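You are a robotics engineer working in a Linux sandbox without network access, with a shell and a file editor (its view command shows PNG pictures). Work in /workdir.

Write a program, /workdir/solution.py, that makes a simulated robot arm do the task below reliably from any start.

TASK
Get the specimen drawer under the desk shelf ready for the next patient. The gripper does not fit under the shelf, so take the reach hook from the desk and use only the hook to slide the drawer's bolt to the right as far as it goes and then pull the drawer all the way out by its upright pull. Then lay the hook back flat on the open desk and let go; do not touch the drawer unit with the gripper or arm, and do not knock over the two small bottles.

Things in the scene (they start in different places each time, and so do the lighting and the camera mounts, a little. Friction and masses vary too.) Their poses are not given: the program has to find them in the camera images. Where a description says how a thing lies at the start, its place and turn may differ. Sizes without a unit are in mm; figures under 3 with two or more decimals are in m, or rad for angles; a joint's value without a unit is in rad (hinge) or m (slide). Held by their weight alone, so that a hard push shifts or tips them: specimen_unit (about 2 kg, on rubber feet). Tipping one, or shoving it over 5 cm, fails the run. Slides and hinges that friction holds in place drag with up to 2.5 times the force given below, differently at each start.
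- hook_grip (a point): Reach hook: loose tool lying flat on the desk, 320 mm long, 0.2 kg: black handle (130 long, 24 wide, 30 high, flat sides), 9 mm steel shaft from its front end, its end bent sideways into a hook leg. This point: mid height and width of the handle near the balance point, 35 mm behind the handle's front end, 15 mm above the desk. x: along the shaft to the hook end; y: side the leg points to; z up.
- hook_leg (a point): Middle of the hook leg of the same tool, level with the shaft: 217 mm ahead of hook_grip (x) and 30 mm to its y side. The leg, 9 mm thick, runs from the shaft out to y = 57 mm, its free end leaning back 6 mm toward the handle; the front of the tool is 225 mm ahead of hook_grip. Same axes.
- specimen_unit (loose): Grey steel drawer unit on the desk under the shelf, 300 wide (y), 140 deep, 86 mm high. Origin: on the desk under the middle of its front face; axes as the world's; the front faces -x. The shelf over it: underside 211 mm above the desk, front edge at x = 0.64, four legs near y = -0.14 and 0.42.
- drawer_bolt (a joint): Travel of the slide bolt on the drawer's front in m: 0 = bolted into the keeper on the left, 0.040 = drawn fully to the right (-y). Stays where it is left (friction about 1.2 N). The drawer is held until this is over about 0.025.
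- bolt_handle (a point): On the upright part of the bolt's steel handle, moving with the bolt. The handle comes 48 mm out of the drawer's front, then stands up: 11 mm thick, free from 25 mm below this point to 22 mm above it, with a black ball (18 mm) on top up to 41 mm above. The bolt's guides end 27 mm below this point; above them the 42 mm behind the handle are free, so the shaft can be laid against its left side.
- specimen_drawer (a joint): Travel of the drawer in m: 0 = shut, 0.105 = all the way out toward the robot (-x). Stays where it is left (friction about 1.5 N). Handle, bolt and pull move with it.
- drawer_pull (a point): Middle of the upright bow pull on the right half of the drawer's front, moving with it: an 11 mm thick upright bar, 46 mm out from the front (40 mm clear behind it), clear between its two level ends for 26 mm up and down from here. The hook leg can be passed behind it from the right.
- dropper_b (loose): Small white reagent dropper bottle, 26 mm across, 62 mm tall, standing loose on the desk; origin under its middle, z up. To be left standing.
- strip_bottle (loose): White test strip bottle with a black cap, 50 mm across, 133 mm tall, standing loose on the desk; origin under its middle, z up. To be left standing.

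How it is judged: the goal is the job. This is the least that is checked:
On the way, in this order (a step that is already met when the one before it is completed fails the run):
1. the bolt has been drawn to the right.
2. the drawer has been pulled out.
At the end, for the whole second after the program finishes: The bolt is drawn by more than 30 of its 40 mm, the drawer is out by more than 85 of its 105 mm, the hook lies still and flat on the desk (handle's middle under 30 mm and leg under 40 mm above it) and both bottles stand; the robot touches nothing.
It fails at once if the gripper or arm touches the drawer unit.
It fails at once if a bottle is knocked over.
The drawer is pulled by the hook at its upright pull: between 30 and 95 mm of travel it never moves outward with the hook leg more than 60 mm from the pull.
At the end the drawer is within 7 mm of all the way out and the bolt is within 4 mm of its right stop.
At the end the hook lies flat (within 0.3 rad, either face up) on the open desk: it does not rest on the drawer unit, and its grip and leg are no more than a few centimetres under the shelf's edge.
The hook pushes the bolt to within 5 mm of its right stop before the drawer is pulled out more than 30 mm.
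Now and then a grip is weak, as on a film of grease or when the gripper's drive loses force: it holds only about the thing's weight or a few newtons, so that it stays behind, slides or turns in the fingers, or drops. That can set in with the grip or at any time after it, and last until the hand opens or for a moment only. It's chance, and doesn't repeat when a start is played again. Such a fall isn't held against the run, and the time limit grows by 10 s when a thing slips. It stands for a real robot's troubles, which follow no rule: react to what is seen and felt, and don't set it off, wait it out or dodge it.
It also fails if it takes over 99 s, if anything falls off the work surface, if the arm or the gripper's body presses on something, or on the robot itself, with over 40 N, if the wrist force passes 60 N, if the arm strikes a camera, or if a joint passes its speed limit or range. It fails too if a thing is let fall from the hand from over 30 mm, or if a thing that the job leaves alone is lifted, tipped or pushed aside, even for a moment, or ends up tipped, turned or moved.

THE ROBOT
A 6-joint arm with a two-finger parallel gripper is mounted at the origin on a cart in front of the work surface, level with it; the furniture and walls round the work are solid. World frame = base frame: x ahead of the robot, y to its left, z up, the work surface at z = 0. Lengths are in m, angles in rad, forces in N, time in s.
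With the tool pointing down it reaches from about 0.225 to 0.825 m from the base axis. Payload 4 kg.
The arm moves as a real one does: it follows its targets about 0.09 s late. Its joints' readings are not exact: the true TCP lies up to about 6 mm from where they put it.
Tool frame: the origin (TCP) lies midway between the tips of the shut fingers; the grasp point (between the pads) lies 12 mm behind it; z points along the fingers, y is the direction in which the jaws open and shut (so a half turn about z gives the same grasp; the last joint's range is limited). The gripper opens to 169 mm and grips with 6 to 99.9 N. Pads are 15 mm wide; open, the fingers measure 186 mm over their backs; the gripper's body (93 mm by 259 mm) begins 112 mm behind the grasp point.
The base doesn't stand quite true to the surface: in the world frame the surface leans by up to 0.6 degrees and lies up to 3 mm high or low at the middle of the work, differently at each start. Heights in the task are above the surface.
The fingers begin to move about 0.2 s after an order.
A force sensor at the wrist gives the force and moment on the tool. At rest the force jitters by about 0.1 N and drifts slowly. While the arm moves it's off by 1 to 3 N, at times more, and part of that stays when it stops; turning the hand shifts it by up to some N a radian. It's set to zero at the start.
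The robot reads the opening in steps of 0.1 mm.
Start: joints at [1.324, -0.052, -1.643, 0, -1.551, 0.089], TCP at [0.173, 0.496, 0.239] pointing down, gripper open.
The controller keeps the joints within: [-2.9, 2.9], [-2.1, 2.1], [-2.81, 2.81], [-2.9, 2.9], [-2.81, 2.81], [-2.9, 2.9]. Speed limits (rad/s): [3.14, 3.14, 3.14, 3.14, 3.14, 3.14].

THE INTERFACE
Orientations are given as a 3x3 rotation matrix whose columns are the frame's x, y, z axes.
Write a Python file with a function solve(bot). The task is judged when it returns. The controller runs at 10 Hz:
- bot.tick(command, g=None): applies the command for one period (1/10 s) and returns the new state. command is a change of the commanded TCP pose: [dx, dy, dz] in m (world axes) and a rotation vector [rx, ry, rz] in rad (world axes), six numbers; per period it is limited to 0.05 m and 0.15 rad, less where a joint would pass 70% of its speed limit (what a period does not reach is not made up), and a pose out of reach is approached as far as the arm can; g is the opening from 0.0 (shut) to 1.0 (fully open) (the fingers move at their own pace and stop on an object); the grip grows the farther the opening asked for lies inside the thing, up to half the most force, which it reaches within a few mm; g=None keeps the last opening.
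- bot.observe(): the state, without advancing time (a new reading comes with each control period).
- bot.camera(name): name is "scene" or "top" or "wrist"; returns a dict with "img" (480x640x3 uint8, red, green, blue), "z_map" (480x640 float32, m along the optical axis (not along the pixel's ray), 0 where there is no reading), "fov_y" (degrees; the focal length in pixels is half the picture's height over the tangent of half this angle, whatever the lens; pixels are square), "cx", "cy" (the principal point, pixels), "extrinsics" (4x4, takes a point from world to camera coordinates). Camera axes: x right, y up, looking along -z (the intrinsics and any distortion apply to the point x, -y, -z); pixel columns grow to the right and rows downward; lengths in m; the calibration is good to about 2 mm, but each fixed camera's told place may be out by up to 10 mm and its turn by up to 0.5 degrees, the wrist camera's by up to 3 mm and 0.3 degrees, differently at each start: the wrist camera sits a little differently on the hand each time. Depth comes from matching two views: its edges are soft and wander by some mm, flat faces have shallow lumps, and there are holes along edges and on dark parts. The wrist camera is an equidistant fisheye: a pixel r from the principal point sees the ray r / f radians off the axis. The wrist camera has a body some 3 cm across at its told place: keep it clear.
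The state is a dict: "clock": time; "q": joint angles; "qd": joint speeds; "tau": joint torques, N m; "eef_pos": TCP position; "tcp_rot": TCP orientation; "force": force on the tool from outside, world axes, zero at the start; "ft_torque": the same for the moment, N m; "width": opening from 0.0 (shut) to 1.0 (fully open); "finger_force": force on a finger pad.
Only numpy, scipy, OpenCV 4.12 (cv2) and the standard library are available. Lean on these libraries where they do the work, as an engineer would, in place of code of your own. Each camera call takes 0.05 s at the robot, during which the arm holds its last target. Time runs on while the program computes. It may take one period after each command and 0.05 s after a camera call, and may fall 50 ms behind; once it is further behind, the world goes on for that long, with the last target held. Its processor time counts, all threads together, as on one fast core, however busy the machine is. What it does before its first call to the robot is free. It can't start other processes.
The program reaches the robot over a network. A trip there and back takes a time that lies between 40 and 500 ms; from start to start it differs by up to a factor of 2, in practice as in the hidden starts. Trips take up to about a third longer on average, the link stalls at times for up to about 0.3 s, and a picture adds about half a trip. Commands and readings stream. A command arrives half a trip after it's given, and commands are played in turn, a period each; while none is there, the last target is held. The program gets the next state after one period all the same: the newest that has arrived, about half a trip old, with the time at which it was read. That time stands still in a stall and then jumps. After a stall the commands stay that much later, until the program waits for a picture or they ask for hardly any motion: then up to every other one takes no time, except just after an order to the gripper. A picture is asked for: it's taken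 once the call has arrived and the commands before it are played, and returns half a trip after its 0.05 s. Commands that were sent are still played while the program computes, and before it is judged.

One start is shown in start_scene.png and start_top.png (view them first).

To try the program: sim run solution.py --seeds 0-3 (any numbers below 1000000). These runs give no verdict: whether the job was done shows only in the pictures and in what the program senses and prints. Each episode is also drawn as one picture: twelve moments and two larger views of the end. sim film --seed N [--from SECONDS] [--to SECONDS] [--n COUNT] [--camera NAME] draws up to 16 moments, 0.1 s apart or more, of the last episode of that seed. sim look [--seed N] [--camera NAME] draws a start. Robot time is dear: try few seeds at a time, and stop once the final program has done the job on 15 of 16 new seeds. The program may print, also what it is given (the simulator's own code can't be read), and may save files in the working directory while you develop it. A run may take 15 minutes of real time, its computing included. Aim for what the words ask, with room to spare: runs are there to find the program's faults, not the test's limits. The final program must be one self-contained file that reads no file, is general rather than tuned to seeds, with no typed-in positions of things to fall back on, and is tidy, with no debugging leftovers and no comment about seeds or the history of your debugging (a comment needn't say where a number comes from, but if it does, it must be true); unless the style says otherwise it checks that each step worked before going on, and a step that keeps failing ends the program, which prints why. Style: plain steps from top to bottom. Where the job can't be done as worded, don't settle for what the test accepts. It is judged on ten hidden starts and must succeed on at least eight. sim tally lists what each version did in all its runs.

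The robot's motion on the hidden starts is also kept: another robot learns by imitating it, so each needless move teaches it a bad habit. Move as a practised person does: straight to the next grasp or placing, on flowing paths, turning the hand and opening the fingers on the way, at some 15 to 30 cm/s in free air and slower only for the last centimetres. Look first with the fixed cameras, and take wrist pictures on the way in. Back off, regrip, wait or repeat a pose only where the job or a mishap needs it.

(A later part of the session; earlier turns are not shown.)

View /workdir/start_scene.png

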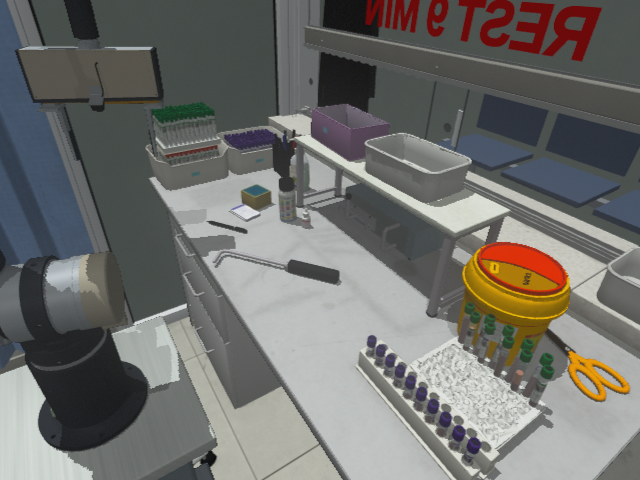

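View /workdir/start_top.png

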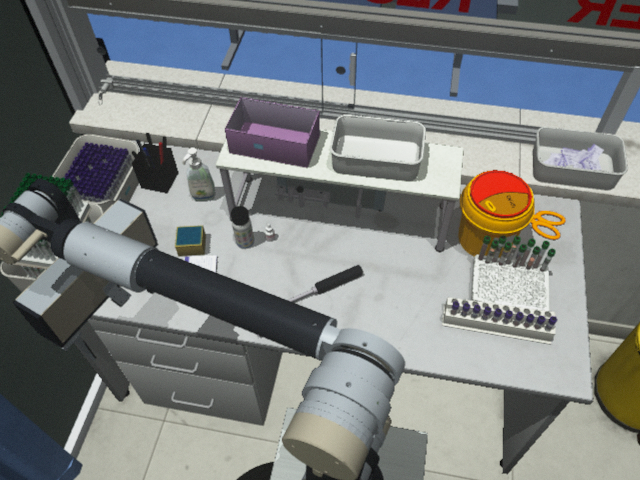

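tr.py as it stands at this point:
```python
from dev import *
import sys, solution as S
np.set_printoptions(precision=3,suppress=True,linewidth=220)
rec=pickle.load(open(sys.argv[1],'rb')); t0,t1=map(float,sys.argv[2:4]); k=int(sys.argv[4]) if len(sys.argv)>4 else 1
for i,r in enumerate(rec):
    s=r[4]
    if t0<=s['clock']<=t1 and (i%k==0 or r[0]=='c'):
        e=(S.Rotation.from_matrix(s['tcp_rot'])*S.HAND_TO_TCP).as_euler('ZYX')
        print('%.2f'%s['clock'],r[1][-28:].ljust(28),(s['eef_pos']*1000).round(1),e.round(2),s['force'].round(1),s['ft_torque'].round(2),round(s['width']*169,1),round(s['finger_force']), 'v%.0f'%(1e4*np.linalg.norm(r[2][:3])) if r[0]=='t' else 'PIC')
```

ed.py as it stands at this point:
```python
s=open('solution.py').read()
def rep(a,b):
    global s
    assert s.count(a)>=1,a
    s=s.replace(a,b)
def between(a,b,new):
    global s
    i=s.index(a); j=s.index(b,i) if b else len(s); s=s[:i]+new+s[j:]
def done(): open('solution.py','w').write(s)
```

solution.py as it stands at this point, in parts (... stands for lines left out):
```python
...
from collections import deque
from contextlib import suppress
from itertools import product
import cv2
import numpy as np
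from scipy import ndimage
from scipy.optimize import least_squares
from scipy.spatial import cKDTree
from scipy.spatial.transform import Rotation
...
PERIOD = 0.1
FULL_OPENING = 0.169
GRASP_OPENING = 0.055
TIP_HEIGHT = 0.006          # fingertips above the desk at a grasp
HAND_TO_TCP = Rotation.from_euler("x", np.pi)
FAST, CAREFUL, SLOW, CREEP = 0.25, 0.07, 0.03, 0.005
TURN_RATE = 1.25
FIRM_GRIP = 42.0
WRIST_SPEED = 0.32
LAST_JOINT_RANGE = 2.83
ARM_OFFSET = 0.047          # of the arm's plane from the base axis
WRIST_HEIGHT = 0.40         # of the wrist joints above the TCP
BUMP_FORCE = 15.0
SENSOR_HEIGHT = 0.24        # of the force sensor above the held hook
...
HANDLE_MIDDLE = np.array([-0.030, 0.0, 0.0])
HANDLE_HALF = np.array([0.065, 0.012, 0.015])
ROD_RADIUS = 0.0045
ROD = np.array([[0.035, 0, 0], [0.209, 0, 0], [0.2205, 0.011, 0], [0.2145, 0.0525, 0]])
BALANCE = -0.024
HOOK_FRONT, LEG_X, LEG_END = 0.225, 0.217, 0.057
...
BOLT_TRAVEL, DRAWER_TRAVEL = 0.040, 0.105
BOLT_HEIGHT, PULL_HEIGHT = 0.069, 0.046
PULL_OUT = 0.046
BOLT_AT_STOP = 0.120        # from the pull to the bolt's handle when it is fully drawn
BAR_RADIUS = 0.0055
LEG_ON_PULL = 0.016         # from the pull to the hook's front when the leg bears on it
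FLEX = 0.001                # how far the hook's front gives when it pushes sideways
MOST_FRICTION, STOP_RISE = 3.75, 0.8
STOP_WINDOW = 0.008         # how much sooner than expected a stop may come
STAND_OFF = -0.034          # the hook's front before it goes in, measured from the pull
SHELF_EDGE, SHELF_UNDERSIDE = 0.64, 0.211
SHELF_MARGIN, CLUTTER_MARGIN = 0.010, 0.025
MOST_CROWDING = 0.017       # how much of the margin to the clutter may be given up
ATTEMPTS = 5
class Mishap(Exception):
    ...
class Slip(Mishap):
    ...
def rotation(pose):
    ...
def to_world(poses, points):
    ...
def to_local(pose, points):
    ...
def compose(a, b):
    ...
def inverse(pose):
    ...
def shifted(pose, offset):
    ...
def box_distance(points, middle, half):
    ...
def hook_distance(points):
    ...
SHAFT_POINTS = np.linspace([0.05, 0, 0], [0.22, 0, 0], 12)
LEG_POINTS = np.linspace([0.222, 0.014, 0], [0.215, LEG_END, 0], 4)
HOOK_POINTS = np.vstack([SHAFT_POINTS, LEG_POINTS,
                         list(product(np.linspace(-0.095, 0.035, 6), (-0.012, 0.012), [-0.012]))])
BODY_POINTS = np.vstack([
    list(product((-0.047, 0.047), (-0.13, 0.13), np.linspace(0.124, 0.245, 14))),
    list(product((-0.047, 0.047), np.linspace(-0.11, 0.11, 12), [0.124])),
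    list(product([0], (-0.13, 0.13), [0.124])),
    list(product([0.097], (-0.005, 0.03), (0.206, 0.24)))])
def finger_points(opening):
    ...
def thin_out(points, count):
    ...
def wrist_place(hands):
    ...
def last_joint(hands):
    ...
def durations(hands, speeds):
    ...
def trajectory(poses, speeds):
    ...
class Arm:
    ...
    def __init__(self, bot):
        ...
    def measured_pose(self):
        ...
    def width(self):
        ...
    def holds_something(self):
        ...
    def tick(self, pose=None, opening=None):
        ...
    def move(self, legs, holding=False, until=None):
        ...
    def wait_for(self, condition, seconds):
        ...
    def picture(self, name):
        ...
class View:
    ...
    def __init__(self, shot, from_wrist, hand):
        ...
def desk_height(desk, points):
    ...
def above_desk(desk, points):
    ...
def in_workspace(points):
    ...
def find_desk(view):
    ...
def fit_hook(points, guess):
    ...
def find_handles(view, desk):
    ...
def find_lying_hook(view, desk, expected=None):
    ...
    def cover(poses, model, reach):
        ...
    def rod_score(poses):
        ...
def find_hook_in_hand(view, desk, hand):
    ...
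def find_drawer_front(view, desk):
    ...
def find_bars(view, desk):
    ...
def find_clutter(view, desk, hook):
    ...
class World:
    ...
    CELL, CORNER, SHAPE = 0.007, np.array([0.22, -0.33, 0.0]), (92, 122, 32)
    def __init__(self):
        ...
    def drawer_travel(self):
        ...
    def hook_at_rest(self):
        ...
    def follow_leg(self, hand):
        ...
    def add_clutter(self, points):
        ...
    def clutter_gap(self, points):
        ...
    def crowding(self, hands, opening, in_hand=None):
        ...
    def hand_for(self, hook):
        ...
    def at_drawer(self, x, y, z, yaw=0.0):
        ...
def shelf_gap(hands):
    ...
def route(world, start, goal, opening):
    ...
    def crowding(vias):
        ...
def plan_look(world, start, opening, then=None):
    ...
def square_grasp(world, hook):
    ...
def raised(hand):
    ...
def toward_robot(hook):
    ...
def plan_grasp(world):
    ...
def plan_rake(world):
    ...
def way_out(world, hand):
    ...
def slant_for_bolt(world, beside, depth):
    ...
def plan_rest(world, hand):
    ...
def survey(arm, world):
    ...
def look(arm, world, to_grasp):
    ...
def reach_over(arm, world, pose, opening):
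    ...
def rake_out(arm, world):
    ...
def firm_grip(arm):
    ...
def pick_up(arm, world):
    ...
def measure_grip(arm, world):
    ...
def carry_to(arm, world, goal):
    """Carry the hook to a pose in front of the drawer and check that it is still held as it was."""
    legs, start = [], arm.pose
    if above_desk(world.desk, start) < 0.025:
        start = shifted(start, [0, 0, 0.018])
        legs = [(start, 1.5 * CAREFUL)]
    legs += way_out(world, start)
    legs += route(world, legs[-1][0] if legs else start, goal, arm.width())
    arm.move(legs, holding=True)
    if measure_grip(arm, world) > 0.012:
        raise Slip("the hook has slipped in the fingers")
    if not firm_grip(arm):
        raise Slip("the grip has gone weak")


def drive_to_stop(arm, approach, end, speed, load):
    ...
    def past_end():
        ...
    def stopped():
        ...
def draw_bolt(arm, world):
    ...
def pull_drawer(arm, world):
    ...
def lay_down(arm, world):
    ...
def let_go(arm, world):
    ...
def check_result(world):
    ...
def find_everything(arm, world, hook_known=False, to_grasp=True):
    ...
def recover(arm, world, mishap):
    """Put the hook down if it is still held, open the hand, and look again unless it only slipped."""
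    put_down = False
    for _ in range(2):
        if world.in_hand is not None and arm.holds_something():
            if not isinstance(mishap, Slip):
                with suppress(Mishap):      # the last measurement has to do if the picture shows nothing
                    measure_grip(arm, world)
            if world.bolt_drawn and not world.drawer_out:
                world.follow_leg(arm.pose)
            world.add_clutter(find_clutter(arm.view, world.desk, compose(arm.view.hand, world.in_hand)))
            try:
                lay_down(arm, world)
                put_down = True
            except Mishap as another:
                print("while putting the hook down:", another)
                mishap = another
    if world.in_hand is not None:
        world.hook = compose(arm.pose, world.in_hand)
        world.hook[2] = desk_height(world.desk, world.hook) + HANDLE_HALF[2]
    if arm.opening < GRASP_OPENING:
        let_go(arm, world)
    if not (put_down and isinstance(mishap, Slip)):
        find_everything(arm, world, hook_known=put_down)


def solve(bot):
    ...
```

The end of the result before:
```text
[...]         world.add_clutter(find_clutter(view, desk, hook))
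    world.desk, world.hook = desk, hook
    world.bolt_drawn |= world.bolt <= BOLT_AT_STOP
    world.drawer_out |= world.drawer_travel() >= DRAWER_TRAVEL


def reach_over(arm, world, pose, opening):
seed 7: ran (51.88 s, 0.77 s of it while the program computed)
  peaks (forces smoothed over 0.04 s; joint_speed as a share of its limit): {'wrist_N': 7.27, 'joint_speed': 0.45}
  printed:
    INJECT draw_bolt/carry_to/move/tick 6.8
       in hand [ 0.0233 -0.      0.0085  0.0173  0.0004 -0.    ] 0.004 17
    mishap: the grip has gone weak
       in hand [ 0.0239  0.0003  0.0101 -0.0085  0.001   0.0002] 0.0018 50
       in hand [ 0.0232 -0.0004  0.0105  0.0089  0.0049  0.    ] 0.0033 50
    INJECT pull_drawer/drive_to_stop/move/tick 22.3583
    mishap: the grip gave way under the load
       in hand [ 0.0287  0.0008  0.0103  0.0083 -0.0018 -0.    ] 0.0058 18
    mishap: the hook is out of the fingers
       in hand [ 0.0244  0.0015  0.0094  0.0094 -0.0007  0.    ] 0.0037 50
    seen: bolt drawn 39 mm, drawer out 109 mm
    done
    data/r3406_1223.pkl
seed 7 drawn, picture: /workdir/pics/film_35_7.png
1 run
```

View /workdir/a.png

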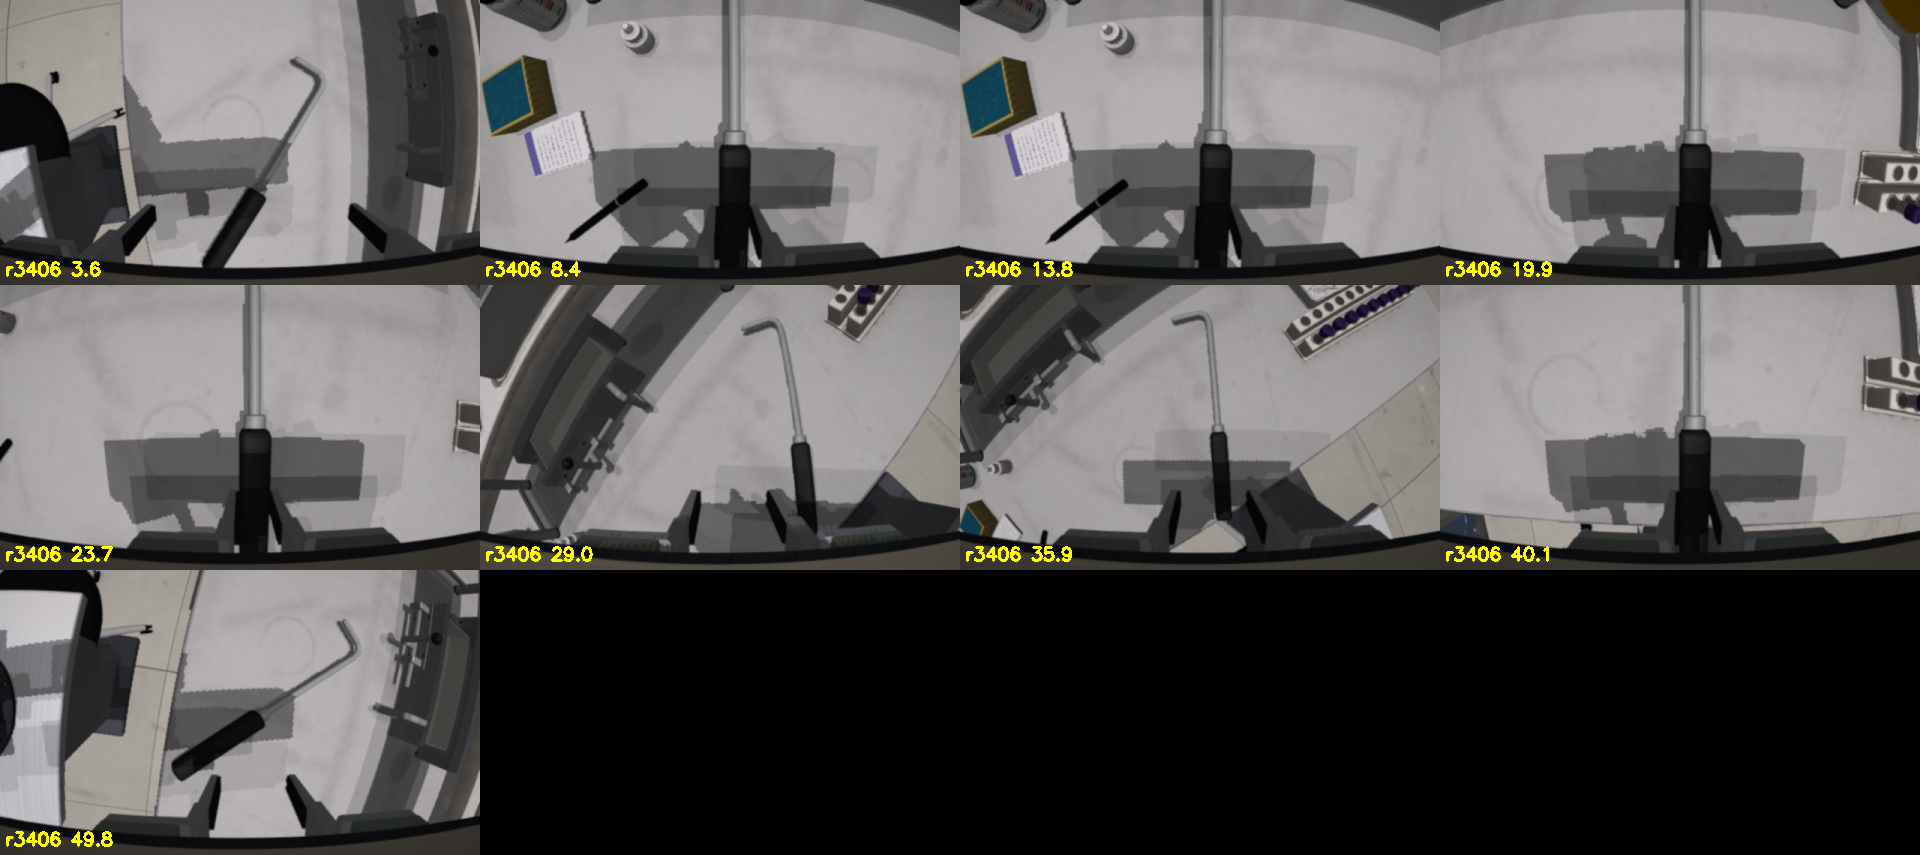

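```bash
cd /workdir; python3 tr.py data/r3406* 8.3 12.5 3; python3 tr.py data/r3406* 30 34 1
```

```text
8.36 _to/mg2/measure_grip/picture [427.5 277.5  65.8] [0.01 0.   0.  ] [ 0.2 -0.8 -2.4] [-0.01  0.   -0.  ] 23.9 17 PIC
8.69 recover/lay_down/move/tick   [427.9 277.9  66.1] [ 0.01 -0.    0.  ] [-0.1 -0.8 -2.1] [-0.02  0.   -0.01] 23.9 17 v39
9.00 recover/lay_down/move/tick   [427.7 278.4  66.2] [ 0. -0.  0.] [ 0.1 -0.3 -2.1] [-0.02 -0.    0.  ] 23.9 17 v122
9.30 recover/lay_down/move/tick   [414.9 282.2  51.5] [-0.21 -0.   -0.  ] [ 0.1 -0.6 -1.9] [-0.04 -0.03  0.01] 23.9 17 v52
9.59 recover/lay_down/move/tick   [393.  289.8  29.4] [-0.51 -0.   -0.  ] [-0.5 -0.1 -2.3] [-0.05 -0.01  0.  ] 23.9 17 v18
9.88 recover/lay_down/move/tick   [387.9 291.9  18.6] [-0.59 -0.    0.  ] [ 0.2 -0.5 -2. ] [-0.01  0.01 -0.01] 23.9 17 v8
10.22 recover/lay_down/let_go/tick [387.2 291.3  12.5] [-0.59 -0.    0.  ] [-0.5 -0.1 -2.2] [ 0.    0.01 -0.  ] 23.9 17 v0
10.52 ay_down/let_go/wait_for/tick [387.  291.1  10.3] [-0.59 -0.    0.  ] [-0.2 -0.3 -1.9] [-0.01  0.01 -0.01] 23.9 17 v0
10.79 ay_down/let_go/wait_for/tick [387.1 291.2  10.4] [-0.59 -0.    0.  ] [-0.3 -0.6  0. ] [-0.02  0.02 -0.01] 37.6 0 v0
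11.08 pick_up/move/tick            [387.  291.3  10.3] [-0.59 -0.    0.  ] [-0.2 -0.1 -0.1] [-0.03  0.01 -0.01] 55.0 0 v7
11.37 pick_up/tick                 [387.  291.4  10.3] [-0.59 -0.    0.  ] [-0.1 -0.3 -0. ] [-0.01 -0.   -0.  ] 55.0 0 v0
11.67 pick_up/wait_for/tick        [386.3 291.1   8.7] [-0.57 -0.    0.  ] [-0.1 -0.6 -0. ] [-0.03  0.   -0.01] 55.0 0 v0
12.00 pick_up/wait_for/tick        [386.2 291.2   8.5] [-0.57 -0.    0.  ] [-0.  -0.5  0.1] [-0.02  0.   -0.01] 53.2 0 v0
12.22 draw_bolt/carry_to/move/tick [386.2 291.3   8.5] [-0.57 -0.    0.  ] [ 0.  -0.9  1.1] [-0.01  0.    0.  ] 23.6 50 v7
30.05 pick_up/move/tick            [377.9  57.4  86.2] [-0.84 -0.12  0.15] [ 0.9 -2.4  0.5] [-0.34  0.27 -0.12] 55.0 0 v73
30.14 pick_up/move/tick            [371.1  51.   69.6] [-0.81 -0.07  0.09] [ 0.1 -1.6 -0.1] [-0.08  0.16 -0.02] 55.0 0 v70
30.25 pick_up/move/tick            [365.1  45.5  53. ] [-0.77 -0.03  0.03] [ 1.  -1.2 -0.3] [-0.1   0.01 -0.  ] 55.0 0 v69
30.34 pick_up/move/tick            [362.3  43.2  42.8] [-0.76 -0.01  0.01] [-0.1 -1.3 -0.5] [-0.05  0.01 -0.  ] 55.0 0 v61
30.44 pick_up/move/tick            [362.5  43.1  36.2] [-0.76 -0.    0.  ] [-0.4 -0.1  0.8] [-0.03  0.04  0.  ] 55.0 0 v39
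30.46 pick_up/move/tick            [362.9  43.2  35.4] [-0.76 -0.    0.  ] [-0.4 -0.4  1. ] [-0.03  0.02 -0.01] 55.0 0 v15
30.56 pick_up/move/tick            [363.8  43.7  29.3] [-0.76 -0.    0.  ] [-0.1 -0.5  0.4] [-0.02  0.01 -0.  ] 55.0 0 v2
30.73 pick_up/tick                 [362.8  43.7  17.3] [-0.76 -0.    0.  ] [-0.6 -0.4  0. ] [-0.03  0.01 -0.01] 55.0 0 v0
30.83 pick_up/wait_for/tick        [362.3  43.8  12.1] [-0.76 -0.    0.  ] [ 0.1 -0.9 -0.1] [-0.03 -0.   -0.01] 55.0 0 v0
30.88 pick_up/wait_for/tick        [362.1  43.8  10.7] [-0.76 -0.    0.  ] [-0.1 -0.8 -0.3] [-0.02  0.01 -0.  ] 55.0 0 v0
31.06 pick_up/wait_for/tick        [362.   44.    8.5] [-0.76 -0.    0.  ] [-0.1 -0.7 -0. ] [-0.04  0.02 -0.02] 55.0 0 v0
31.09 pick_up/wait_for/tick        [362.   44.1   8.5] [-0.76 -0.    0.  ] [-0.2 -0.5 -0.1] [-0.03 -0.01 -0.  ] 55.0 0 v0
31.19 pick_up/wait_for/tick        [362.   44.1   8.5] [-0.76 -0.    0.  ] [-0.4 -0.7  0.1] [-0.02  0.01 -0.01] 55.0 0 v0
31.35 pick_up/wait_for/tick        [361.7  44.    8.4] [-0.76 -0.    0.  ] [ 0.6 -5.3 -0. ] [-0.54 -0.08  0.  ] 27.6 0 v0
31.45 pick_up/wait_for/tick        [361.2  44.    8.5] [-0.76 -0.    0.  ] [-0.5 -0.7  2.2] [-0.04  0.03 -0.01] 23.6 50 v0
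31.53 ll_drawer/carry_to/move/tick [361.2  44.    8.4] [-0.76 -0.    0.  ] [-0.4 -0.7  2.4] [-0.03  0.04 -0.01] 23.6 50 v7
31.62 ll_drawer/carry_to/move/tick [361.3  44.1   8.4] [-0.76 -0.    0.  ] [-0.4 -0.6  0.8] [-0.03  0.04  0.  ] 23.9 8 v33
31.72 ll_drawer/carry_to/move/tick [361.3  44.1   8.4] [-0.76 -0.    0.  ] [-0.3 -0.7  0.6] [-0.04  0.02 -0.  ] 23.9 5 v63
31.83 ll_drawer/carry_to/move/tick [361.3  44.1   8.3] [-0.76 -0.    0.  ] [-0.5 -0.6  0.5] [-0.04  0.02 -0.01] 23.9 5 v69
31.95 ll_drawer/carry_to/move/tick [361.3  44.1   8.3] [-0.76 -0.    0.  ] [-0.3 -0.6  0.5] [-0.04  0.02 -0.  ] 23.9 5 v61
32.05 ll_drawer/carry_to/move/tick [361.2  44.    8.9] [-0.76 -0.    0.  ] [ 0.7  0.1 -0.4] [ 0.09 -0.18  0.  ] 23.9 5 v60
32.15 ll_drawer/carry_to/move/tick [359.5  43.7  12.7] [-0.75  0.   -0.  ] [-0.5 -0.4 -1.7] [ 0.   -0.03 -0.05] 23.9 5 v60
32.24 ll_drawer/carry_to/move/tick [359.1  43.4  19. ] [-0.72  0.   -0.  ] [ 0.1 -0.4 -1.1] [ 0.03 -0.06 -0.02] 23.9 5 v60
32.33 ll_drawer/carry_to/move/tick [357.7  42.5  24.5] [-0.66  0.    0.  ] [-0.4 -0.2 -0.9] [ 0.09 -0.07 -0.03] 23.9 5 v55
32.42 ll_drawer/carry_to/move/tick [356.2  40.   29.6] [-0.56 -0.    0.  ] [ 0.6 -0.2  0.1] [ 0.04 -0.04 -0.01] 23.8 5 v39
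32.56 ll_drawer/carry_to/move/tick [352.7  35.2  34.7] [-0.4 -0.   0. ] [-0.7  0.3 -1.3] [-0.03  0.04 -0.01] 4.1 0 v17
32.65 recover/let_go/tick          [348.9  31.5  36.8] [-0.29 -0.    0.  ] [-0.3 -0.1  0.6] [-0.03  0.02 -0.  ] 0.6 0 v0
32.75 recover/let_go/wait_for/tick [345.3  27.7  39.2] [-0.17 -0.    0.  ] [ 0.4 -0.6  0.1] [-0.03  0.01  0.  ] 0.4 0 v0
32.83 recover/let_go/wait_for/tick [342.6  25.   41. ] [-0.08 -0.    0.  ] [ 0.  -0.7 -0.5] [-0.05  0.02  0.01] 0.4 0 v0
32.93 recover/let_go/wait_for/tick [340.4  22.7  42.4] [-0.02 -0.    0.  ] [-0.2 -0.3  0.1] [-0.04  0.03 -0.01] 0.4 0 v0
33.02 recover/let_go/wait_for/tick [339.4  21.5  42.8] [ 0.01 -0.    0.  ] [-0.3 -0.4  0.2] [-0.04  0.02 -0.01] 0.4 0 v0
33.12 recover/let_go/wait_for/tick [339.3  21.   42.6] [ 0.01 -0.    0.  ] [-0.4 -0.7 -0.1] [-0.05  0.02  0.  ] 0.4 0 v0
33.24 recover/let_go/wait_for/tick [339.   20.8  42.2] [ 0.01 -0.    0.  ] [-0.1 -0.4 -0.1] [-0.03 -0.    0.  ] 19.9 0 v0
33.31 recover/let_go/wait_for/tick [338.8  20.6  42.1] [ 0.01 -0.    0.  ] [ 0.2 -0.4  0. ] [-0.02  0.    0.01] 36.1 0 v0
33.92 nd_everything/survey/picture [338.3  20.2  41.9] [ 0.01 -0.    0.  ] [ 0.1 -0.4  0.1] [-0.02 -0.    0.01] 55.0 0 PIC
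```

```bash
cd /workdir; python3 - <<'E'
from ed import *
rep('''    arm.move(legs, holding=True)
    if measure_grip(arm, world) > 0.012:
        raise Slip("the hook has slipped in the fingers")
    if not firm_grip(arm):
''','''    cut_short = arm.move(legs, holding=True, until=lambda: arm.state["finger_force"] < FIRM_GRIP / 2)
    if measure_grip(arm, world) > 0.012:
        raise Slip("the hook has slipped in the fingers")
    if cut_short or not firm_grip(arm):
''')
rep('''            if world.bolt_drawn and not world.drawer_out:
                world.follow_leg(arm.pose)
''','''                if world.bolt_drawn and not world.drawer_out:
                    world.follow_leg(arm.pose)
''')
done()
E
cat solution.py; python3 -m pyflakes solution.py; awk 'length>120' solution.py | wc -l
```

```text
"""Unbolt and open the specimen drawer with the reach hook, then lay the hook back on the desk.

A pose is [x, y, z, yaw, pitch, roll]. The hand's frame has its origin at the TCP, x toward the
wrist camera and z up along the fingers, so a hook held squarely has the same axes as the hand.
Lengths are in m.
"""
from collections import deque
from contextlib import suppress
from itertools import product

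import cv2
import numpy as np
from scipy import ndimage
from scipy.optimize import least_squares
from scipy.spatial import cKDTree
from scipy.spatial.transform import Rotation

# The robot
PERIOD = 0.1
FULL_OPENING = 0.169
GRASP_OPENING = 0.055
TIP_HEIGHT = 0.006          # fingertips above the desk at a grasp
HAND_TO_TCP = Rotation.from_euler("x", np.pi)
FAST, CAREFUL, SLOW, CREEP = 0.25, 0.07, 0.03, 0.005
TURN_RATE = 1.25
FIRM_GRIP = 42.0
WRIST_SPEED = 0.32
LAST_JOINT_RANGE = 2.83
ARM_OFFSET = 0.047          # of the arm's plane from the base axis
WRIST_HEIGHT = 0.40         # of the wrist joints above the TCP
BUMP_FORCE = 15.0
SENSOR_HEIGHT = 0.24        # of the force sensor above the held hook

# The hook, in the frame of its grip point
HANDLE_MIDDLE = np.array([-0.030, 0.0, 0.0])
HANDLE_HALF = np.array([0.065, 0.012, 0.015])
ROD_RADIUS = 0.0045
ROD = np.array([[0.035, 0, 0], [0.209, 0, 0], [0.2205, 0.011, 0], [0.2145, 0.0525, 0]])
BALANCE = -0.024
HOOK_FRONT, LEG_X, LEG_END = 0.225, 0.217, 0.057

# The drawer and the shelf
BOLT_TRAVEL, DRAWER_TRAVEL = 0.040, 0.105
BOLT_HEIGHT, PULL_HEIGHT = 0.069, 0.046
PULL_OUT = 0.046
BOLT_AT_STOP = 0.120        # from the pull to the bolt's handle when it is fully drawn
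BAR_RADIUS = 0.0055
LEG_ON_PULL = 0.016         # from the pull to the hook's front when the leg bears on it
FLEX = 0.001                # how far the hook's front gives when it pushes sideways
MOST_FRICTION, STOP_RISE = 3.75, 0.8
STOP_WINDOW = 0.008         # how much sooner than expected a stop may come
STAND_OFF = -0.034          # the hook's front before it goes in, measured from the pull
SHELF_EDGE, SHELF_UNDERSIDE = 0.64, 0.211
SHELF_MARGIN, CLUTTER_MARGIN = 0.010, 0.025
MOST_CROWDING = 0.017       # how much of the margin to the clutter may be given up

ATTEMPTS = 5


class Mishap(Exception):
    """A step did not work out; it can be tried again from a fresh look and a fresh grip."""


class Slip(Mishap):
    """The grip gave way in free air; a fresh grip is all that is needed."""


# ---------------------------------------------------------------- geometry

def rotation(pose):
    return Rotation.from_euler("ZYX", np.asarray(pose)[..., 3:6])


def to_world(poses, points):
    """Points given in a pose's frame, in the world; several poses give one set each."""
    poses = np.asarray(poses)
    return np.asarray(points) @ np.swapaxes(rotation(poses).as_matrix(), -1, -2) + (
        poses[..., None, :3] if poses.ndim > 1 else poses[:3])


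def to_local(pose, points):
    return (np.asarray(points) - pose[:3]) @ rotation(pose).as_matrix()


def compose(a, b):
    return np.r_[to_world(a, b[:3]), (rotation(a) * rotation(b)).as_euler("ZYX")]


def inverse(pose):
    return np.r_[to_local(pose, np.zeros(3)), rotation(pose).inv().as_euler("ZYX")]


def shifted(pose, offset):
    return pose + np.r_[offset, 0, 0, 0]


def box_distance(points, middle, half):
    q = np.abs(points - middle) - half
    return np.linalg.norm(np.maximum(q, 0), axis=-1) + np.minimum(q.max(-1), 0)


def hook_distance(points):
    """Signed distance to the hook's surface of points in the hook's frame."""
    rounding = 0.005
    d = box_distance(points, HANDLE_MIDDLE, HANDLE_HALF - rounding) - rounding
    ferrule = np.maximum(np.hypot(points[:, 1], points[:, 2]) - 0.008, np.abs(points[:, 0] - 0.040) - 0.006)
    for a, b in zip(ROD, ROD[1:]):
        t = np.clip((points - a) @ (b - a) / np.sum((b - a) ** 2), 0, 1)
        d = np.minimum(d, np.linalg.norm(points - a - t[:, None] * (b - a), axis=1) - ROD_RADIUS)
    return np.minimum(d, ferrule)


SHAFT_POINTS = np.linspace([0.05, 0, 0], [0.22, 0, 0], 12)
LEG_POINTS = np.linspace([0.222, 0.014, 0], [0.215, LEG_END, 0], 4)
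HOOK_POINTS = np.vstack([SHAFT_POINTS, LEG_POINTS,
                         list(product(np.linspace(-0.095, 0.035, 6), (-0.012, 0.012), [-0.012]))])
BODY_POINTS = np.vstack([
    list(product((-0.047, 0.047), (-0.13, 0.13), np.linspace(0.124, 0.245, 14))),
    list(product((-0.047, 0.047), np.linspace(-0.11, 0.11, 12), [0.124])),
    list(product([0], (-0.13, 0.13), [0.124])),
    list(product([0.097], (-0.005, 0.03), (0.206, 0.24)))])


def finger_points(opening):
    return np.array([[0, side * (opening / 2 + 0.006 + 0.06 * z), z]
                     for side in (-1, 1) for z in np.linspace(0, 0.1, 7)])


def thin_out(points, count):
    return points[::len(points) // count + 1]


# ---------------------------------------------------------------- motion

def wrist_place(hands):
    return to_world(hands.reshape(-1, 6), [[0, 0, WRIST_HEIGHT]]).reshape(hands.shape[:-1] + (3,))


def last_joint(hands):
    """The last joint's angle, exact for a hand that points down: the first joint's less the hand's yaw."""
    x, y, _ = np.moveaxis(wrist_place(hands), -1, 0)
    return np.arctan2(y, x) + ARM_OFFSET / np.hypot(x, y) - hands[..., 3]


def durations(hands, speeds):
    """The time for each leg between poses. A tilted hand works the last joint harder as it turns."""
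    steps, tilt = np.diff(hands, axis=-2), np.linalg.norm(hands[..., 4:], axis=-1)
    last_joint_rate = 1.1 * TURN_RATE / (1 + 0.6 * np.maximum(tilt[..., 1:], tilt[..., :-1]))
    return np.max([np.linalg.norm(steps[..., :3], axis=-1) / speeds,
                   np.linalg.norm(steps[..., 3:], axis=-1) / TURN_RATE,
                   np.linalg.norm(np.diff(wrist_place(hands), axis=-2), axis=-1) / WRIST_SPEED,
                   np.abs(np.diff(last_joint(hands))) / last_joint_rate], axis=0) + 1e-6


def trajectory(poses, speeds):
    """A pose for each control period along a polyline, with the ends eased and the corners rounded,
    and the number of the leg that each is on."""
    times = np.r_[0, np.cumsum(durations(poses, speeds))]
    ticks = np.arange(-1, np.ceil(times[-1] / PERIOD) + 3) * PERIOD
    window = np.hanning(27)
    around = ticks[:, None] + np.linspace(-0.26, 0.26, len(window))
    samples = np.stack([np.interp(around, times, column) @ window / window.sum() for column in poses.T], 1)
    samples[-1] = poses[-1]
    return samples, np.searchsorted(times[1:-1], ticks)


class Arm:
    """Keeps the commanded hand pose and opening, and the newest state and picture."""

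    def __init__(self, bot):
        self.bot = bot
        self.state = bot.observe()
        self.pose = self.measured_pose()
        self.opening = self.width()
        self.view = None

    def measured_pose(self):
        turn = Rotation.from_matrix(self.state["tcp_rot"]) * HAND_TO_TCP
        return np.r_[self.state["eef_pos"], turn.as_euler("ZYX")]

    def width(self):
        return self.state["width"] * FULL_OPENING

    def holds_something(self):
        return HANDLE_HALF[1] < self.width() < 0.04

    def tick(self, pose=None, opening=None):
        pose = self.pose if pose is None else pose
        command = np.r_[pose[:3] - self.pose[:3], (rotation(pose) * rotation(self.pose).inv()).as_rotvec()]
        order = None
        if opening is not None and abs(opening - self.opening) > 1e-5:
            self.opening, order = opening, float(np.clip(opening / FULL_OPENING, 0, 1))
        self.state = self.bot.tick(command, order)
        self.pose = np.array(pose)

    def move(self, legs, holding=False, until=None):
        """Flow through legs of (pose, speed), backing off from a bump. A third item in a leg is an
        opening, ordered as that leg begins. Returns whether `until` cut the motion short."""
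        samples, on_leg = trajectory(np.array([self.pose] + [leg[0] for leg in legs]), np.array([leg[1] for leg in legs]))
        forces = deque([self.state["force"]], maxlen=8)
        for i, pose in enumerate(samples):
            self.tick(pose, *legs[on_leg[i]][2:])
            if holding and not self.holds_something():
                raise Mishap("the hook is out of the fingers")
            if until is not None and until():
                return True
            forces.append(self.state["force"])
            if np.linalg.norm(forces[-1] - forces[0]) > BUMP_FORCE:
                for earlier in samples[max(i - 8, 0):i][::-1]:
                    self.tick(earlier)
                raise Mishap("bumped into something")
        return False

    def wait_for(self, condition, seconds):
        for _ in range(round(seconds / PERIOD)):
            if condition():
                return True
            self.tick()
        return condition()

    def picture(self, name):
        """Take a picture, and note any commanded motion that the arm did not make."""
        shot = self.bot.camera(name)
        self.state = self.bot.observe()
        self.view = View(shot, name == "wrist", self.measured_pose())
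        error = self.view.hand - self.pose
        if np.linalg.norm(error[:3]) > 0.004 or np.linalg.norm(error[3:]) > 0.015:
            self.pose = self.view.hand
        return self.view


# ---------------------------------------------------------------- perception

class View:
    """A picture as world points; `sharp` marks the pixels that are not smeared across a depth edge."""

    def __init__(self, shot, from_wrist, hand):
        depth = shot["z_map"]
        rows, columns = depth.shape
        focal = rows / 2 / np.tan(np.radians(shot["fov_y"]) / 2)
        x, y = np.meshgrid(np.float32((np.arange(columns) - shot["cx"]) / focal),
                           np.float32((np.arange(rows) - shot["cy"]) / focal))
        self.from_wrist, self.hand = from_wrist, hand
        if from_wrist:      # an equidistant fisheye
            r = np.hypot(x, y) + 1e-6
            stretch = np.tan(r) / r
            x, y = x * stretch, y * stretch
        camera = np.linalg.inv(shot["extrinsics"]).astype(np.float32)
        self.eye = camera[:3, 3]
        self.rays = cv2.transform(cv2.merge([x, -y, -np.ones_like(x)]), camera[:3, :3])
        self.seen = depth > 0
        self.points = self.eye + self.rays * depth[..., None]
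        kernel = np.ones((3, 3), np.uint8)
        spread = cv2.dilate(depth, kernel) - cv2.erode(np.where(self.seen, depth, np.float32(9)), kernel)
        self.sharp = self.seen & (spread < 0.022 * depth)
        self.grey = cv2.cvtColor(shot["img"], cv2.COLOR_RGB2GRAY)


def desk_height(desk, points):
    points = np.asarray(points)
    return desk[0] * points[..., 0] + desk[1] * points[..., 1] + desk[2]


def above_desk(desk, points):
    return points[..., 2] - desk_height(desk, points)


def in_workspace(points):
    x, y = points[..., 0], points[..., 1]
    return (x > 0.22) & (x < 0.86) & (y > -0.33) & (y < 0.52)


def find_desk(view):
    """The desk top as z = a x + b y + c."""
    points = view.points[::4, ::4][view.sharp[::4, ::4]]
    points = points[in_workspace(points) & (np.abs(points[:, 2]) < 0.035)].astype(float)
    if len(points) < 200:
        raise Mishap("cannot see the desk")
    desk = np.array([0, 0, np.median(points[:, 2])])
    for band in (0.012, 0.008, 0.005, 0.004):
        flat = points[np.abs(above_desk(desk, points)) < band]
        desk = np.linalg.lstsq(np.c_[flat[:, :2], np.ones(len(flat))], flat[:, 2], rcond=None)[0]
    return desk


def fit_hook(points, guess):
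    """Slide the hook's model along its axis to the best match, then refine its pose; None if nothing is there."""
    local = to_local(guess, points)
    local = thin_out(local[(np.abs(local[:, 1] - 0.015) < 0.05) & (np.abs(local[:, 2]) < 0.03)
                           & (np.abs(local[:, 0] - 0.06) < 0.25)], 900)
    if len(local) < 40:
        return None
    slides = np.arange(-0.06, 0.1, 0.005)
    match = [np.maximum(0, 0.005 - np.abs(hook_distance(local - [s, 0, 0]))).sum() for s in slides]
    pose = np.array([slides[np.argmax(match)], 0, 0, 0, 0, 0])
    for band, scale in ((0.015, 0.003), (0.005, 0.001)):
        near = to_local(pose, local)
        near = near[np.abs(hook_distance(near)) < band]
        if len(near) < 30:
            return None
        change = least_squares(lambda c: hook_distance(to_local(np.r_[c, 0], near)), np.zeros(5), loss="cauchy",
                               f_scale=scale, x_scale=[0.004] * 3 + [0.03] * 2, ftol=1e-3, max_nfev=12).x
        pose = compose(pose, np.r_[change, 0])
    return compose(guess, pose)


def find_handles(view, desk):
    """Middle, long axis and half length of each raised black block that could be the hook's handle."""
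    height = above_desk(desk, view.points)
    inside = view.seen & in_workspace(view.points)
    dark = view.grey < 0.6 * np.median(view.grey[inside & (np.abs(height) < 0.005)])
    mask = dark & (~view.seen | (inside & (height > 0.012) & (height < 0.05)))
    _, labels, stats, _ = cv2.connectedComponentsWithStats(
        cv2.morphologyEx(mask.astype(np.uint8), cv2.MORPH_OPEN, np.ones((3, 3), np.uint8)))
    for label in np.flatnonzero(stats[1:, cv2.CC_STAT_AREA] > 80) + 1:
        left, top, wide, high, _ = stats[label]
        window = np.s_[top:top + high, left:left + wide]
        blob = labels[window] == label
        rays = view.rays[window][blob]
        in_holes = view.eye + rays * ((above_desk(desk, view.eye) - 0.024) / np.maximum(-rays[:, 2:], 0.01))
        flat = np.where(view.seen[window][blob][:, None], view.points[window][blob], in_holes)[:, :2]
        variances, axes = np.linalg.eigh(np.cov(flat.T))
        if 0.014 ** 2 < variances[1] < 0.06 ** 2 and variances[0] < 0.016 ** 2:
            yield flat.mean(0), axes[:, 1], np.ptp(np.percentile(flat @ axes[:, 1], (2, 98))) / 2


def find_lying_hook(view, desk, expected=None):
    """The hook on the desk: a black block with a raised rod running out of one end."""
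    height = above_desk(desk, view.points)
    points = view.points[view.sharp & in_workspace(view.points) & (height > 0.009) & (height < 0.06)]
    tree = cKDTree(points, balanced_tree=False, compact_nodes=False)

    def cover(poses, model, reach):
        gaps = tree.query(to_world(poses, model), distance_upper_bound=reach)[0]
        return np.maximum(0, 1 - gaps / reach).mean(-1)

    def rod_score(poses):
        on, left, right = (cover(poses, SHAFT_POINTS + [0, y, 0.003], 0.015) for y in (0, 0.03, -0.03))
        return on - (left + right) / 2

    guesses = [] if expected is None else [expected]
    turn, pitch = np.array(list(product(np.linspace(-0.2, 0.2, 11), (0, -0.08)))).T
    for middle, axis, half_length in find_handles(view, desk):
        for way in (axis, -axis):
            yaw = np.arctan2(way[1], way[0]) + turn
            grip = middle + (half_length - ROD[0, 0]) * np.c_[np.cos(yaw), np.sin(yaw)]
            poses = np.c_[grip, desk_height(desk, grip) + HANDLE_HALF[2] - 0.09 * pitch, yaw, pitch, 0 * yaw]
< truncated lines 348-605 >
...d), shifted(touching, stroke + [0, 0, 0.002])
        close = world.crowding(np.vstack([raised(start), np.linspace(start, finish, 4), raised(finish)]), opening).max()
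        options.append((100 * close + abs(turn) + 0.3 * bool(turn) + lean, close, start, finish, opening))
    _, close, start, finish, opening = min(options, key=lambda option: option[0])
    if close > MOST_CROWDING:
        raise Mishap("there is no room for the hand at the hook")
    return start, finish, opening, shifted(world.hook, stroke)


def way_out(world, hand):
    """Legs that take the hook's front clear of the bolt and the pull, if it is among them."""
    hook = compose(hand, world.in_hand)
    tip, leg_end = to_local(world.pull, to_world(hook, [[HOOK_FRONT, 0, 0], [LEG_X, LEG_END, 0]]))
    front = max(tip[0], leg_end[0])
    if front < -0.02 or not -0.15 < tip[1] < 0.25:
        return []
    legs, ease, aside = [], 0.0, 0.0
    for bar in (0.0, world.bolt):
        if tip[1] < bar < leg_end[1] + 0.012 and leg_end[0] > 0:
            ease, aside = np.clip(0.028 - front, 0, 0.012), bar - 0.016 - leg_end[1]
            legs = [([ease, 0, 0], CAREFUL), ([ease, aside, 0], 2 * CAREFUL)]
        elif bar < tip[1] < bar + 0.02:
            aside = 0.01
            legs = [([0, aside, 0], CAREFUL)]
    legs.append(([-0.032 - front, aside, 0], 2 * CAREFUL))
    return [(shifted(hand, rotation(world.pull).apply(offset)), speed) for offset, speed in legs]


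def slant_for_bolt(world, beside, depth):
    """The least slant of the hook that keeps its handle and the fingers clear of the bottles."""
    near_part = np.vstack([to_world(world.in_hand, HOOK_POINTS[HOOK_POINTS[:, 0] < 0.13]), finger_points(2 * HANDLE_HALF[1])])
    yaws = (0.0, 0.1, 0.2)
    gaps = [world.clutter_gap(to_world(np.array([world.at_drawer(x, beside, BOLT_HEIGHT, yaw)
                                                 for x in np.linspace(STAND_OFF, depth, 4)]), near_part)).min()
            for yaw in yaws]
    return yaws[np.argmax(np.minimum(gaps, 0.8 * CLUTTER_MARGIN))]


def plan_rest(world, hand):
    """The nearest pose in which the hook lies clear of everything on the open desk."""
    now = compose(hand, world.in_hand)
    poses = np.array([[now[0] + dx, now[1] + dy, 0, now[3] + turn, 0, 0] for dx, dy, turn in
                      product(np.arange(-0.06, 0.07, 0.015), np.arange(-0.09, 0.1, 0.03), np.arange(-0.9, 1, 0.15))])
    poses[:, 2] = desk_height(world.desk, poses) + HANDLE_HALF[2]
    x = to_world(poses, HOOK_POINTS)[..., 0]
    outside = (np.maximum(0, world.desk_edge + 0.005 - x.min(1))
               + np.maximum(0, x.max(1) - min(SHELF_EDGE, world.pull[0]) + 0.02))
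    close = world.crowding(poses, GRASP_OPENING, np.zeros(6))
    effort = np.linalg.norm(poses[:, :2] - now[:2], axis=1) + 0.1 * np.abs(poses[:, 3] - now[3])
    return poses[np.argmin(effort + 20 * (outside + close))]


# ---------------------------------------------------------------- steps

def survey(arm, world):
    """From the scene camera: the desk, the clutter and roughly where the hook and the drawer are."""
    view = arm.picture("scene")
    desk = find_desk(view)
    hook = find_lying_hook(view, desk)
    if world.clutter is None:
        world.desk, world.clutter = desk, find_clutter(view, desk, hook)
        world.drawer_front = find_drawer_front(view, desk)[0]
        top = view.points[view.sharp & (np.abs(above_desk(desk, view.points)) < 0.004)]
        world.desk_edge = np.percentile(top[in_workspace(top) & (np.abs(top[:, 1] - 0.1) < 0.2) & (top[:, 0] > 0.25), 0], 0.5)
    world.hook = hook


def look(arm, world, to_grasp):
    """From the wrist camera, in the arm's own coordinates: the desk, the hook, the pull and the bolt."""
    goal = plan_look(world, arm.pose, arm.opening, shifted(world.hook, [0, 0, 0.04]) if to_grasp else None)
    legs = [(goal, FAST)]
    if arm.pose[2] < 0.1:
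        clear = raised(arm.pose)
        legs = [(clear, FAST / 2)] + route(world, clear, goal, GRASP_OPENING)[:-1] + legs
    arm.move(legs)
    view = arm.picture("wrist")
    arm.pose = view.hand
    desk = find_desk(view)
    hook = find_lying_hook(view, desk, world.hook)
    world.pull, world.bolt = find_bars(view, desk)
    world.drawer_front = compose(world.pull, np.array([PULL_OUT, 0.075, 0, 0, 0, 0]))
    if world.pull_shut is None:
        world.pull_shut = world.pull
        offset = np.r_[np.clip((hook - world.hook)[:2], -0.02, 0.02), 0]
        world.desk_edge += offset[0]
        world.clutter += offset
        world.add_clutter(find_clutter(view, desk, hook))
    world.desk, world.hook = desk, hook
    world.bolt_drawn |= world.bolt <= BOLT_AT_STOP
    world.drawer_out |= world.drawer_travel() >= DRAWER_TRAVEL


def reach_over(arm, world, pose, opening):
    """Legs that bring the fingers, at an opening, to just over a pose on the desk."""
    legs, start = [], arm.pose
    if above_desk(world.desk, start) < 0.03:
        start = raised(start)
        legs = [(start, 2 * CAREFUL)]
    return legs + [(via, speed, opening) for via, speed in route(world, start, raised(pose), opening)]


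def rake_out(arm, world):
    """Draw the hook away from the shelf with the fingertips, and see from above how it lies then."""
    start, finish, opening, world.hook = plan_rake(world)
    arm.move(reach_over(arm, world, start, opening) + [(start, CAREFUL), (finish, 1.5 * CAREFUL)])
    grasp = square_grasp(world, world.hook)
    arm.move(reach_over(arm, world, grasp, GRASP_OPENING))
    world.hook = compose(grasp, find_hook_in_hand(arm.picture("wrist"), world.desk, grasp))


def firm_grip(arm):
    return arm.state["finger_force"] > FIRM_GRIP and abs(arm.width() - 2 * HANDLE_HALF[1]) < 0.002


def pick_up(arm, world):
    """Grip the handle squarely at its balance point."""
    plan = plan_grasp(world)
    if plan is None:
        rake_out(arm, world)
        plan = plan_grasp(world)
    if plan is None:
        raise Mishap("there is no room for the hand at the hook")
    grasp, opening = plan
    astride = np.all(np.abs(compose(inverse(arm.pose), grasp)[:4]) < [0.08, 0.01, 0.025, 0.3]) and opening <= arm.opening
    arm.move(([] if astride else reach_over(arm, world, grasp, opening)) + [(grasp, CAREFUL)])
    in_hand = compose(inverse(square_grasp(world, world.hook)), world.hook)
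    world.hook = compose(grasp, in_hand)
    for _ in range(2):
        arm.tick(opening=0.0)
        arm.wait_for(lambda: arm.state["finger_force"] > 5 and arm.width() < 0.028 or arm.width() < 0.01, 2.5)
        if arm.wait_for(lambda: firm_grip(arm), 0.4):
            world.in_hand = in_hand
            return
        print("the grip is not firm; opening the hand")
        let_go(arm, world)
    raise Mishap("cannot get a firm grip on the handle")


def measure_grip(arm, world):
    """Measure how the hook sits in the hand; return how far its front has moved since last known."""
    view = arm.picture("wrist")
    if not arm.holds_something():
        raise Mishap("the hook is out of the fingers")
    before, world.in_hand = world.in_hand, find_hook_in_hand(view, world.desk, view.hand)
    return np.linalg.norm(to_world(world.in_hand, [HOOK_FRONT, 0, 0]) - to_world(before, [HOOK_FRONT, 0, 0]))


def carry_to(arm, world, goal):
    """Carry the hook to a pose in front of the drawer and check that it is still held as it was."""
    legs, start = [], arm.pose
    if above_desk(world.desk, start) < 0.025:
        start = shifted(start, [0, 0, 0.018])
        legs = [(start, 1.5 * CAREFUL)]
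    legs += way_out(world, start)
    legs += route(world, legs[-1][0] if legs else start, goal, arm.width())
    cut_short = arm.move(legs, holding=True, until=lambda: arm.state["finger_force"] < FIRM_GRIP / 2)
    if measure_grip(arm, world) > 0.012:
        raise Slip("the hook has slipped in the fingers")
    if cut_short or not firm_grip(arm):
        raise Slip("the grip has gone weak")


def drive_to_stop(arm, approach, end, speed, load):
    """After the approach, drive a slide straight to its stop, which is expected with the hand at `end`.

    `load` gives the force against the slide. The stop is felt as a lasting rise above its friction.
    """
    along = (end - approach[-1][0])[:3]
    length = np.linalg.norm(along)
    along /= length
    width, friction, excess = arm.width(), [], {}

    def past_end():
        return (arm.state["eef_pos"] - end[:3]) @ along

    def stopped():
        if arm.width() > width + 0.0008 or arm.state["finger_force"] < FIRM_GRIP / 2:
            raise Mishap("the grip gave way under the load")
        on_line = np.linalg.norm(np.cross(arm.state["eef_pos"] - end[:3], along)) < 0.005
        limit = MOST_FRICTION + 2 * STOP_RISE
        if past_end() > -STOP_WINDOW:
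            limit = (np.median(friction) if len(friction) > 1 else MOST_FRICTION) + STOP_RISE
        elif on_line and past_end() > -0.025 and load() > 0.6:
            friction.append(load())
        excess[arm.state["clock"]] = load() - limit
        return len(excess) > 1 and min(list(excess.values())[-2:]) > 0

    legs = approach + [(shifted(end, -along * min(0.005, length / 2)), speed), (shifted(end, along * 0.012), CREEP)]
    if not arm.move(legs, holding=True, until=stopped):
        raise Mishap("felt no stop")
    if past_end() < -STOP_WINDOW:
        raise Mishap("blocked short of the stop")


def draw_bolt(arm, world):
    """Lay the shaft against the left of the bolt's handle and push it to its right stop."""
    beside, depth = world.bolt + 0.024, PULL_OUT - 0.016
    yaw = slant_for_bolt(world, beside, depth)
    carry_to(arm, world, world.at_drawer(STAND_OFF, beside, BOLT_HEIGHT, yaw))
    beside, at_stop = np.array([beside, BOLT_AT_STOP + BAR_RADIUS + ROD_RADIUS - FLEX]) + depth * np.tan(yaw)
    unloaded = arm.state["ft_torque"]
    drive_to_stop(arm, [(world.at_drawer(depth, beside, BOLT_HEIGHT, yaw), 1.5 * CAREFUL)],
                  world.at_drawer(depth, at_stop, BOLT_HEIGHT, yaw), 0.05,
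                  lambda: (arm.state["ft_torque"] - unloaded)[2] / (HOOK_FRONT - BALANCE - depth))
    world.bolt, world.bolt_drawn = BOLT_AT_STOP, True


def pull_drawer(arm, world):
    """Pass the leg behind the pull from the right and draw the drawer out to its stop."""
    beside, hooked, behind = -LEG_END - 0.020, -0.022, PULL_OUT - 0.013
    carry_to(arm, world, world.at_drawer(STAND_OFF, beside, PULL_HEIGHT))
    at_stop = LEG_ON_PULL - (DRAWER_TRAVEL - world.drawer_travel())
    unloaded = arm.state["ft_torque"]
    drive_to_stop(arm, [(world.at_drawer(behind, beside, PULL_HEIGHT), 1.5 * CAREFUL),
                        (world.at_drawer(behind, hooked, PULL_HEIGHT), CAREFUL)],
                  world.at_drawer(at_stop, hooked, PULL_HEIGHT), CAREFUL,
                  lambda: (unloaded - arm.state["ft_torque"])[1] / SENSOR_HEIGHT)
    world.follow_leg(arm.pose)
    world.drawer_out = True


def lay_down(arm, world):
    """Take the hook clear of the drawer, lower it onto the open desk and let go."""
    legs = way_out(world, arm.pose)
    start = legs[-1][0] if legs else arm.pose
    world.hook = plan_rest(world, start)
    x, y, z, yaw, pitch, _ = world.in_hand
    down = compose(world.hook, inverse(np.array([x, y, z + x * np.tan(pitch), yaw, 0, 0])))
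    down[2] = max(down[2] + 0.0012, desk_height(world.desk, down) + 0.004)
    over = shifted(down, [0, 0, 0.014])
    legs += route(world, start, over, arm.width())
    arm.move(legs + [(shifted(down, [0, 0, 0.006]), SLOW), (down, SLOW / 2)], holding=True)
    let_go(arm, world)


def let_go(arm, world):
    world.in_hand = None
    arm.tick(opening=GRASP_OPENING)
    arm.wait_for(lambda: arm.width() > 0.035, 2.0)


def check_result(world):
    """Go by the last look: a step that turns out not to be done is marked so and raised."""
    drawn, out = BOLT_TRAVEL + BOLT_AT_STOP - world.bolt, world.drawer_travel()
    print(f"seen: bolt drawn {1000 * drawn:.0f} mm, drawer out {1000 * out:.0f} mm")
    world.bolt_drawn, world.drawer_out = drawn > BOLT_TRAVEL - 0.006, out > DRAWER_TRAVEL - 0.007
    if not (world.bolt_drawn and world.drawer_out and world.hook_at_rest()):
        raise Mishap("the last look shows that the job is not done")


def find_everything(arm, world, hook_known=False, to_grasp=True):
    """Look with the scene camera, unless the hook's place is known, and then with the wrist camera."""
    for tries_left in (2, 1, 0):
        try:
            if not hook_known:
                try:
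                    survey(arm, world)
                except Mishap:      # the hand may hide it; the last known place will do for aiming
                    if world.hook is None:
                        raise
            return look(arm, world, to_grasp)
        except Mishap:
            hook_known = False
            if not tries_left:
                raise


def recover(arm, world, mishap):
    """Put the hook down if it is still held, open the hand, and look again unless it only slipped."""
    put_down = False
    for _ in range(2):
        if world.in_hand is not None and arm.holds_something():
            if not isinstance(mishap, Slip):
                with suppress(Mishap):      # the last measurement has to do if the picture shows nothing
                    measure_grip(arm, world)
                if world.bolt_drawn and not world.drawer_out:
                    world.follow_leg(arm.pose)
            world.add_clutter(find_clutter(arm.view, world.desk, compose(arm.view.hand, world.in_hand)))
            try:
                lay_down(arm, world)
                put_down = True
            except Mishap as another:
                print("while putting the hook down:", another)
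                mishap = another
    if world.in_hand is not None:
        world.hook = compose(arm.pose, world.in_hand)
        world.hook[2] = desk_height(world.desk, world.hook) + HANDLE_HALF[2]
    if arm.opening < GRASP_OPENING:
        let_go(arm, world)
    if not (put_down and isinstance(mishap, Slip)):
        find_everything(arm, world, hook_known=put_down)


def solve(bot):
    arm, world = Arm(bot), World()
    try:
        find_everything(arm, world)
        for _ in range(ATTEMPTS):
            try:
                if not (world.bolt_drawn and world.drawer_out and world.hook_at_rest()):
                    pick_up(arm, world)
                    if not world.bolt_drawn:
                        draw_bolt(arm, world)
                    if not world.drawer_out:
                        pull_drawer(arm, world)
                    lay_down(arm, world)
                    find_everything(arm, world, hook_known=True, to_grasp=False)
                check_result(world)
                print("done")
                return
            except Mishap as mishap:
                print("mishap:", mishap)
                recover(arm, world, mishap)
        print(f"stopping: not done after {ATTEMPTS} attempts")
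    except Mishap as mishap:
        print("stopping:", mishap)
7
```

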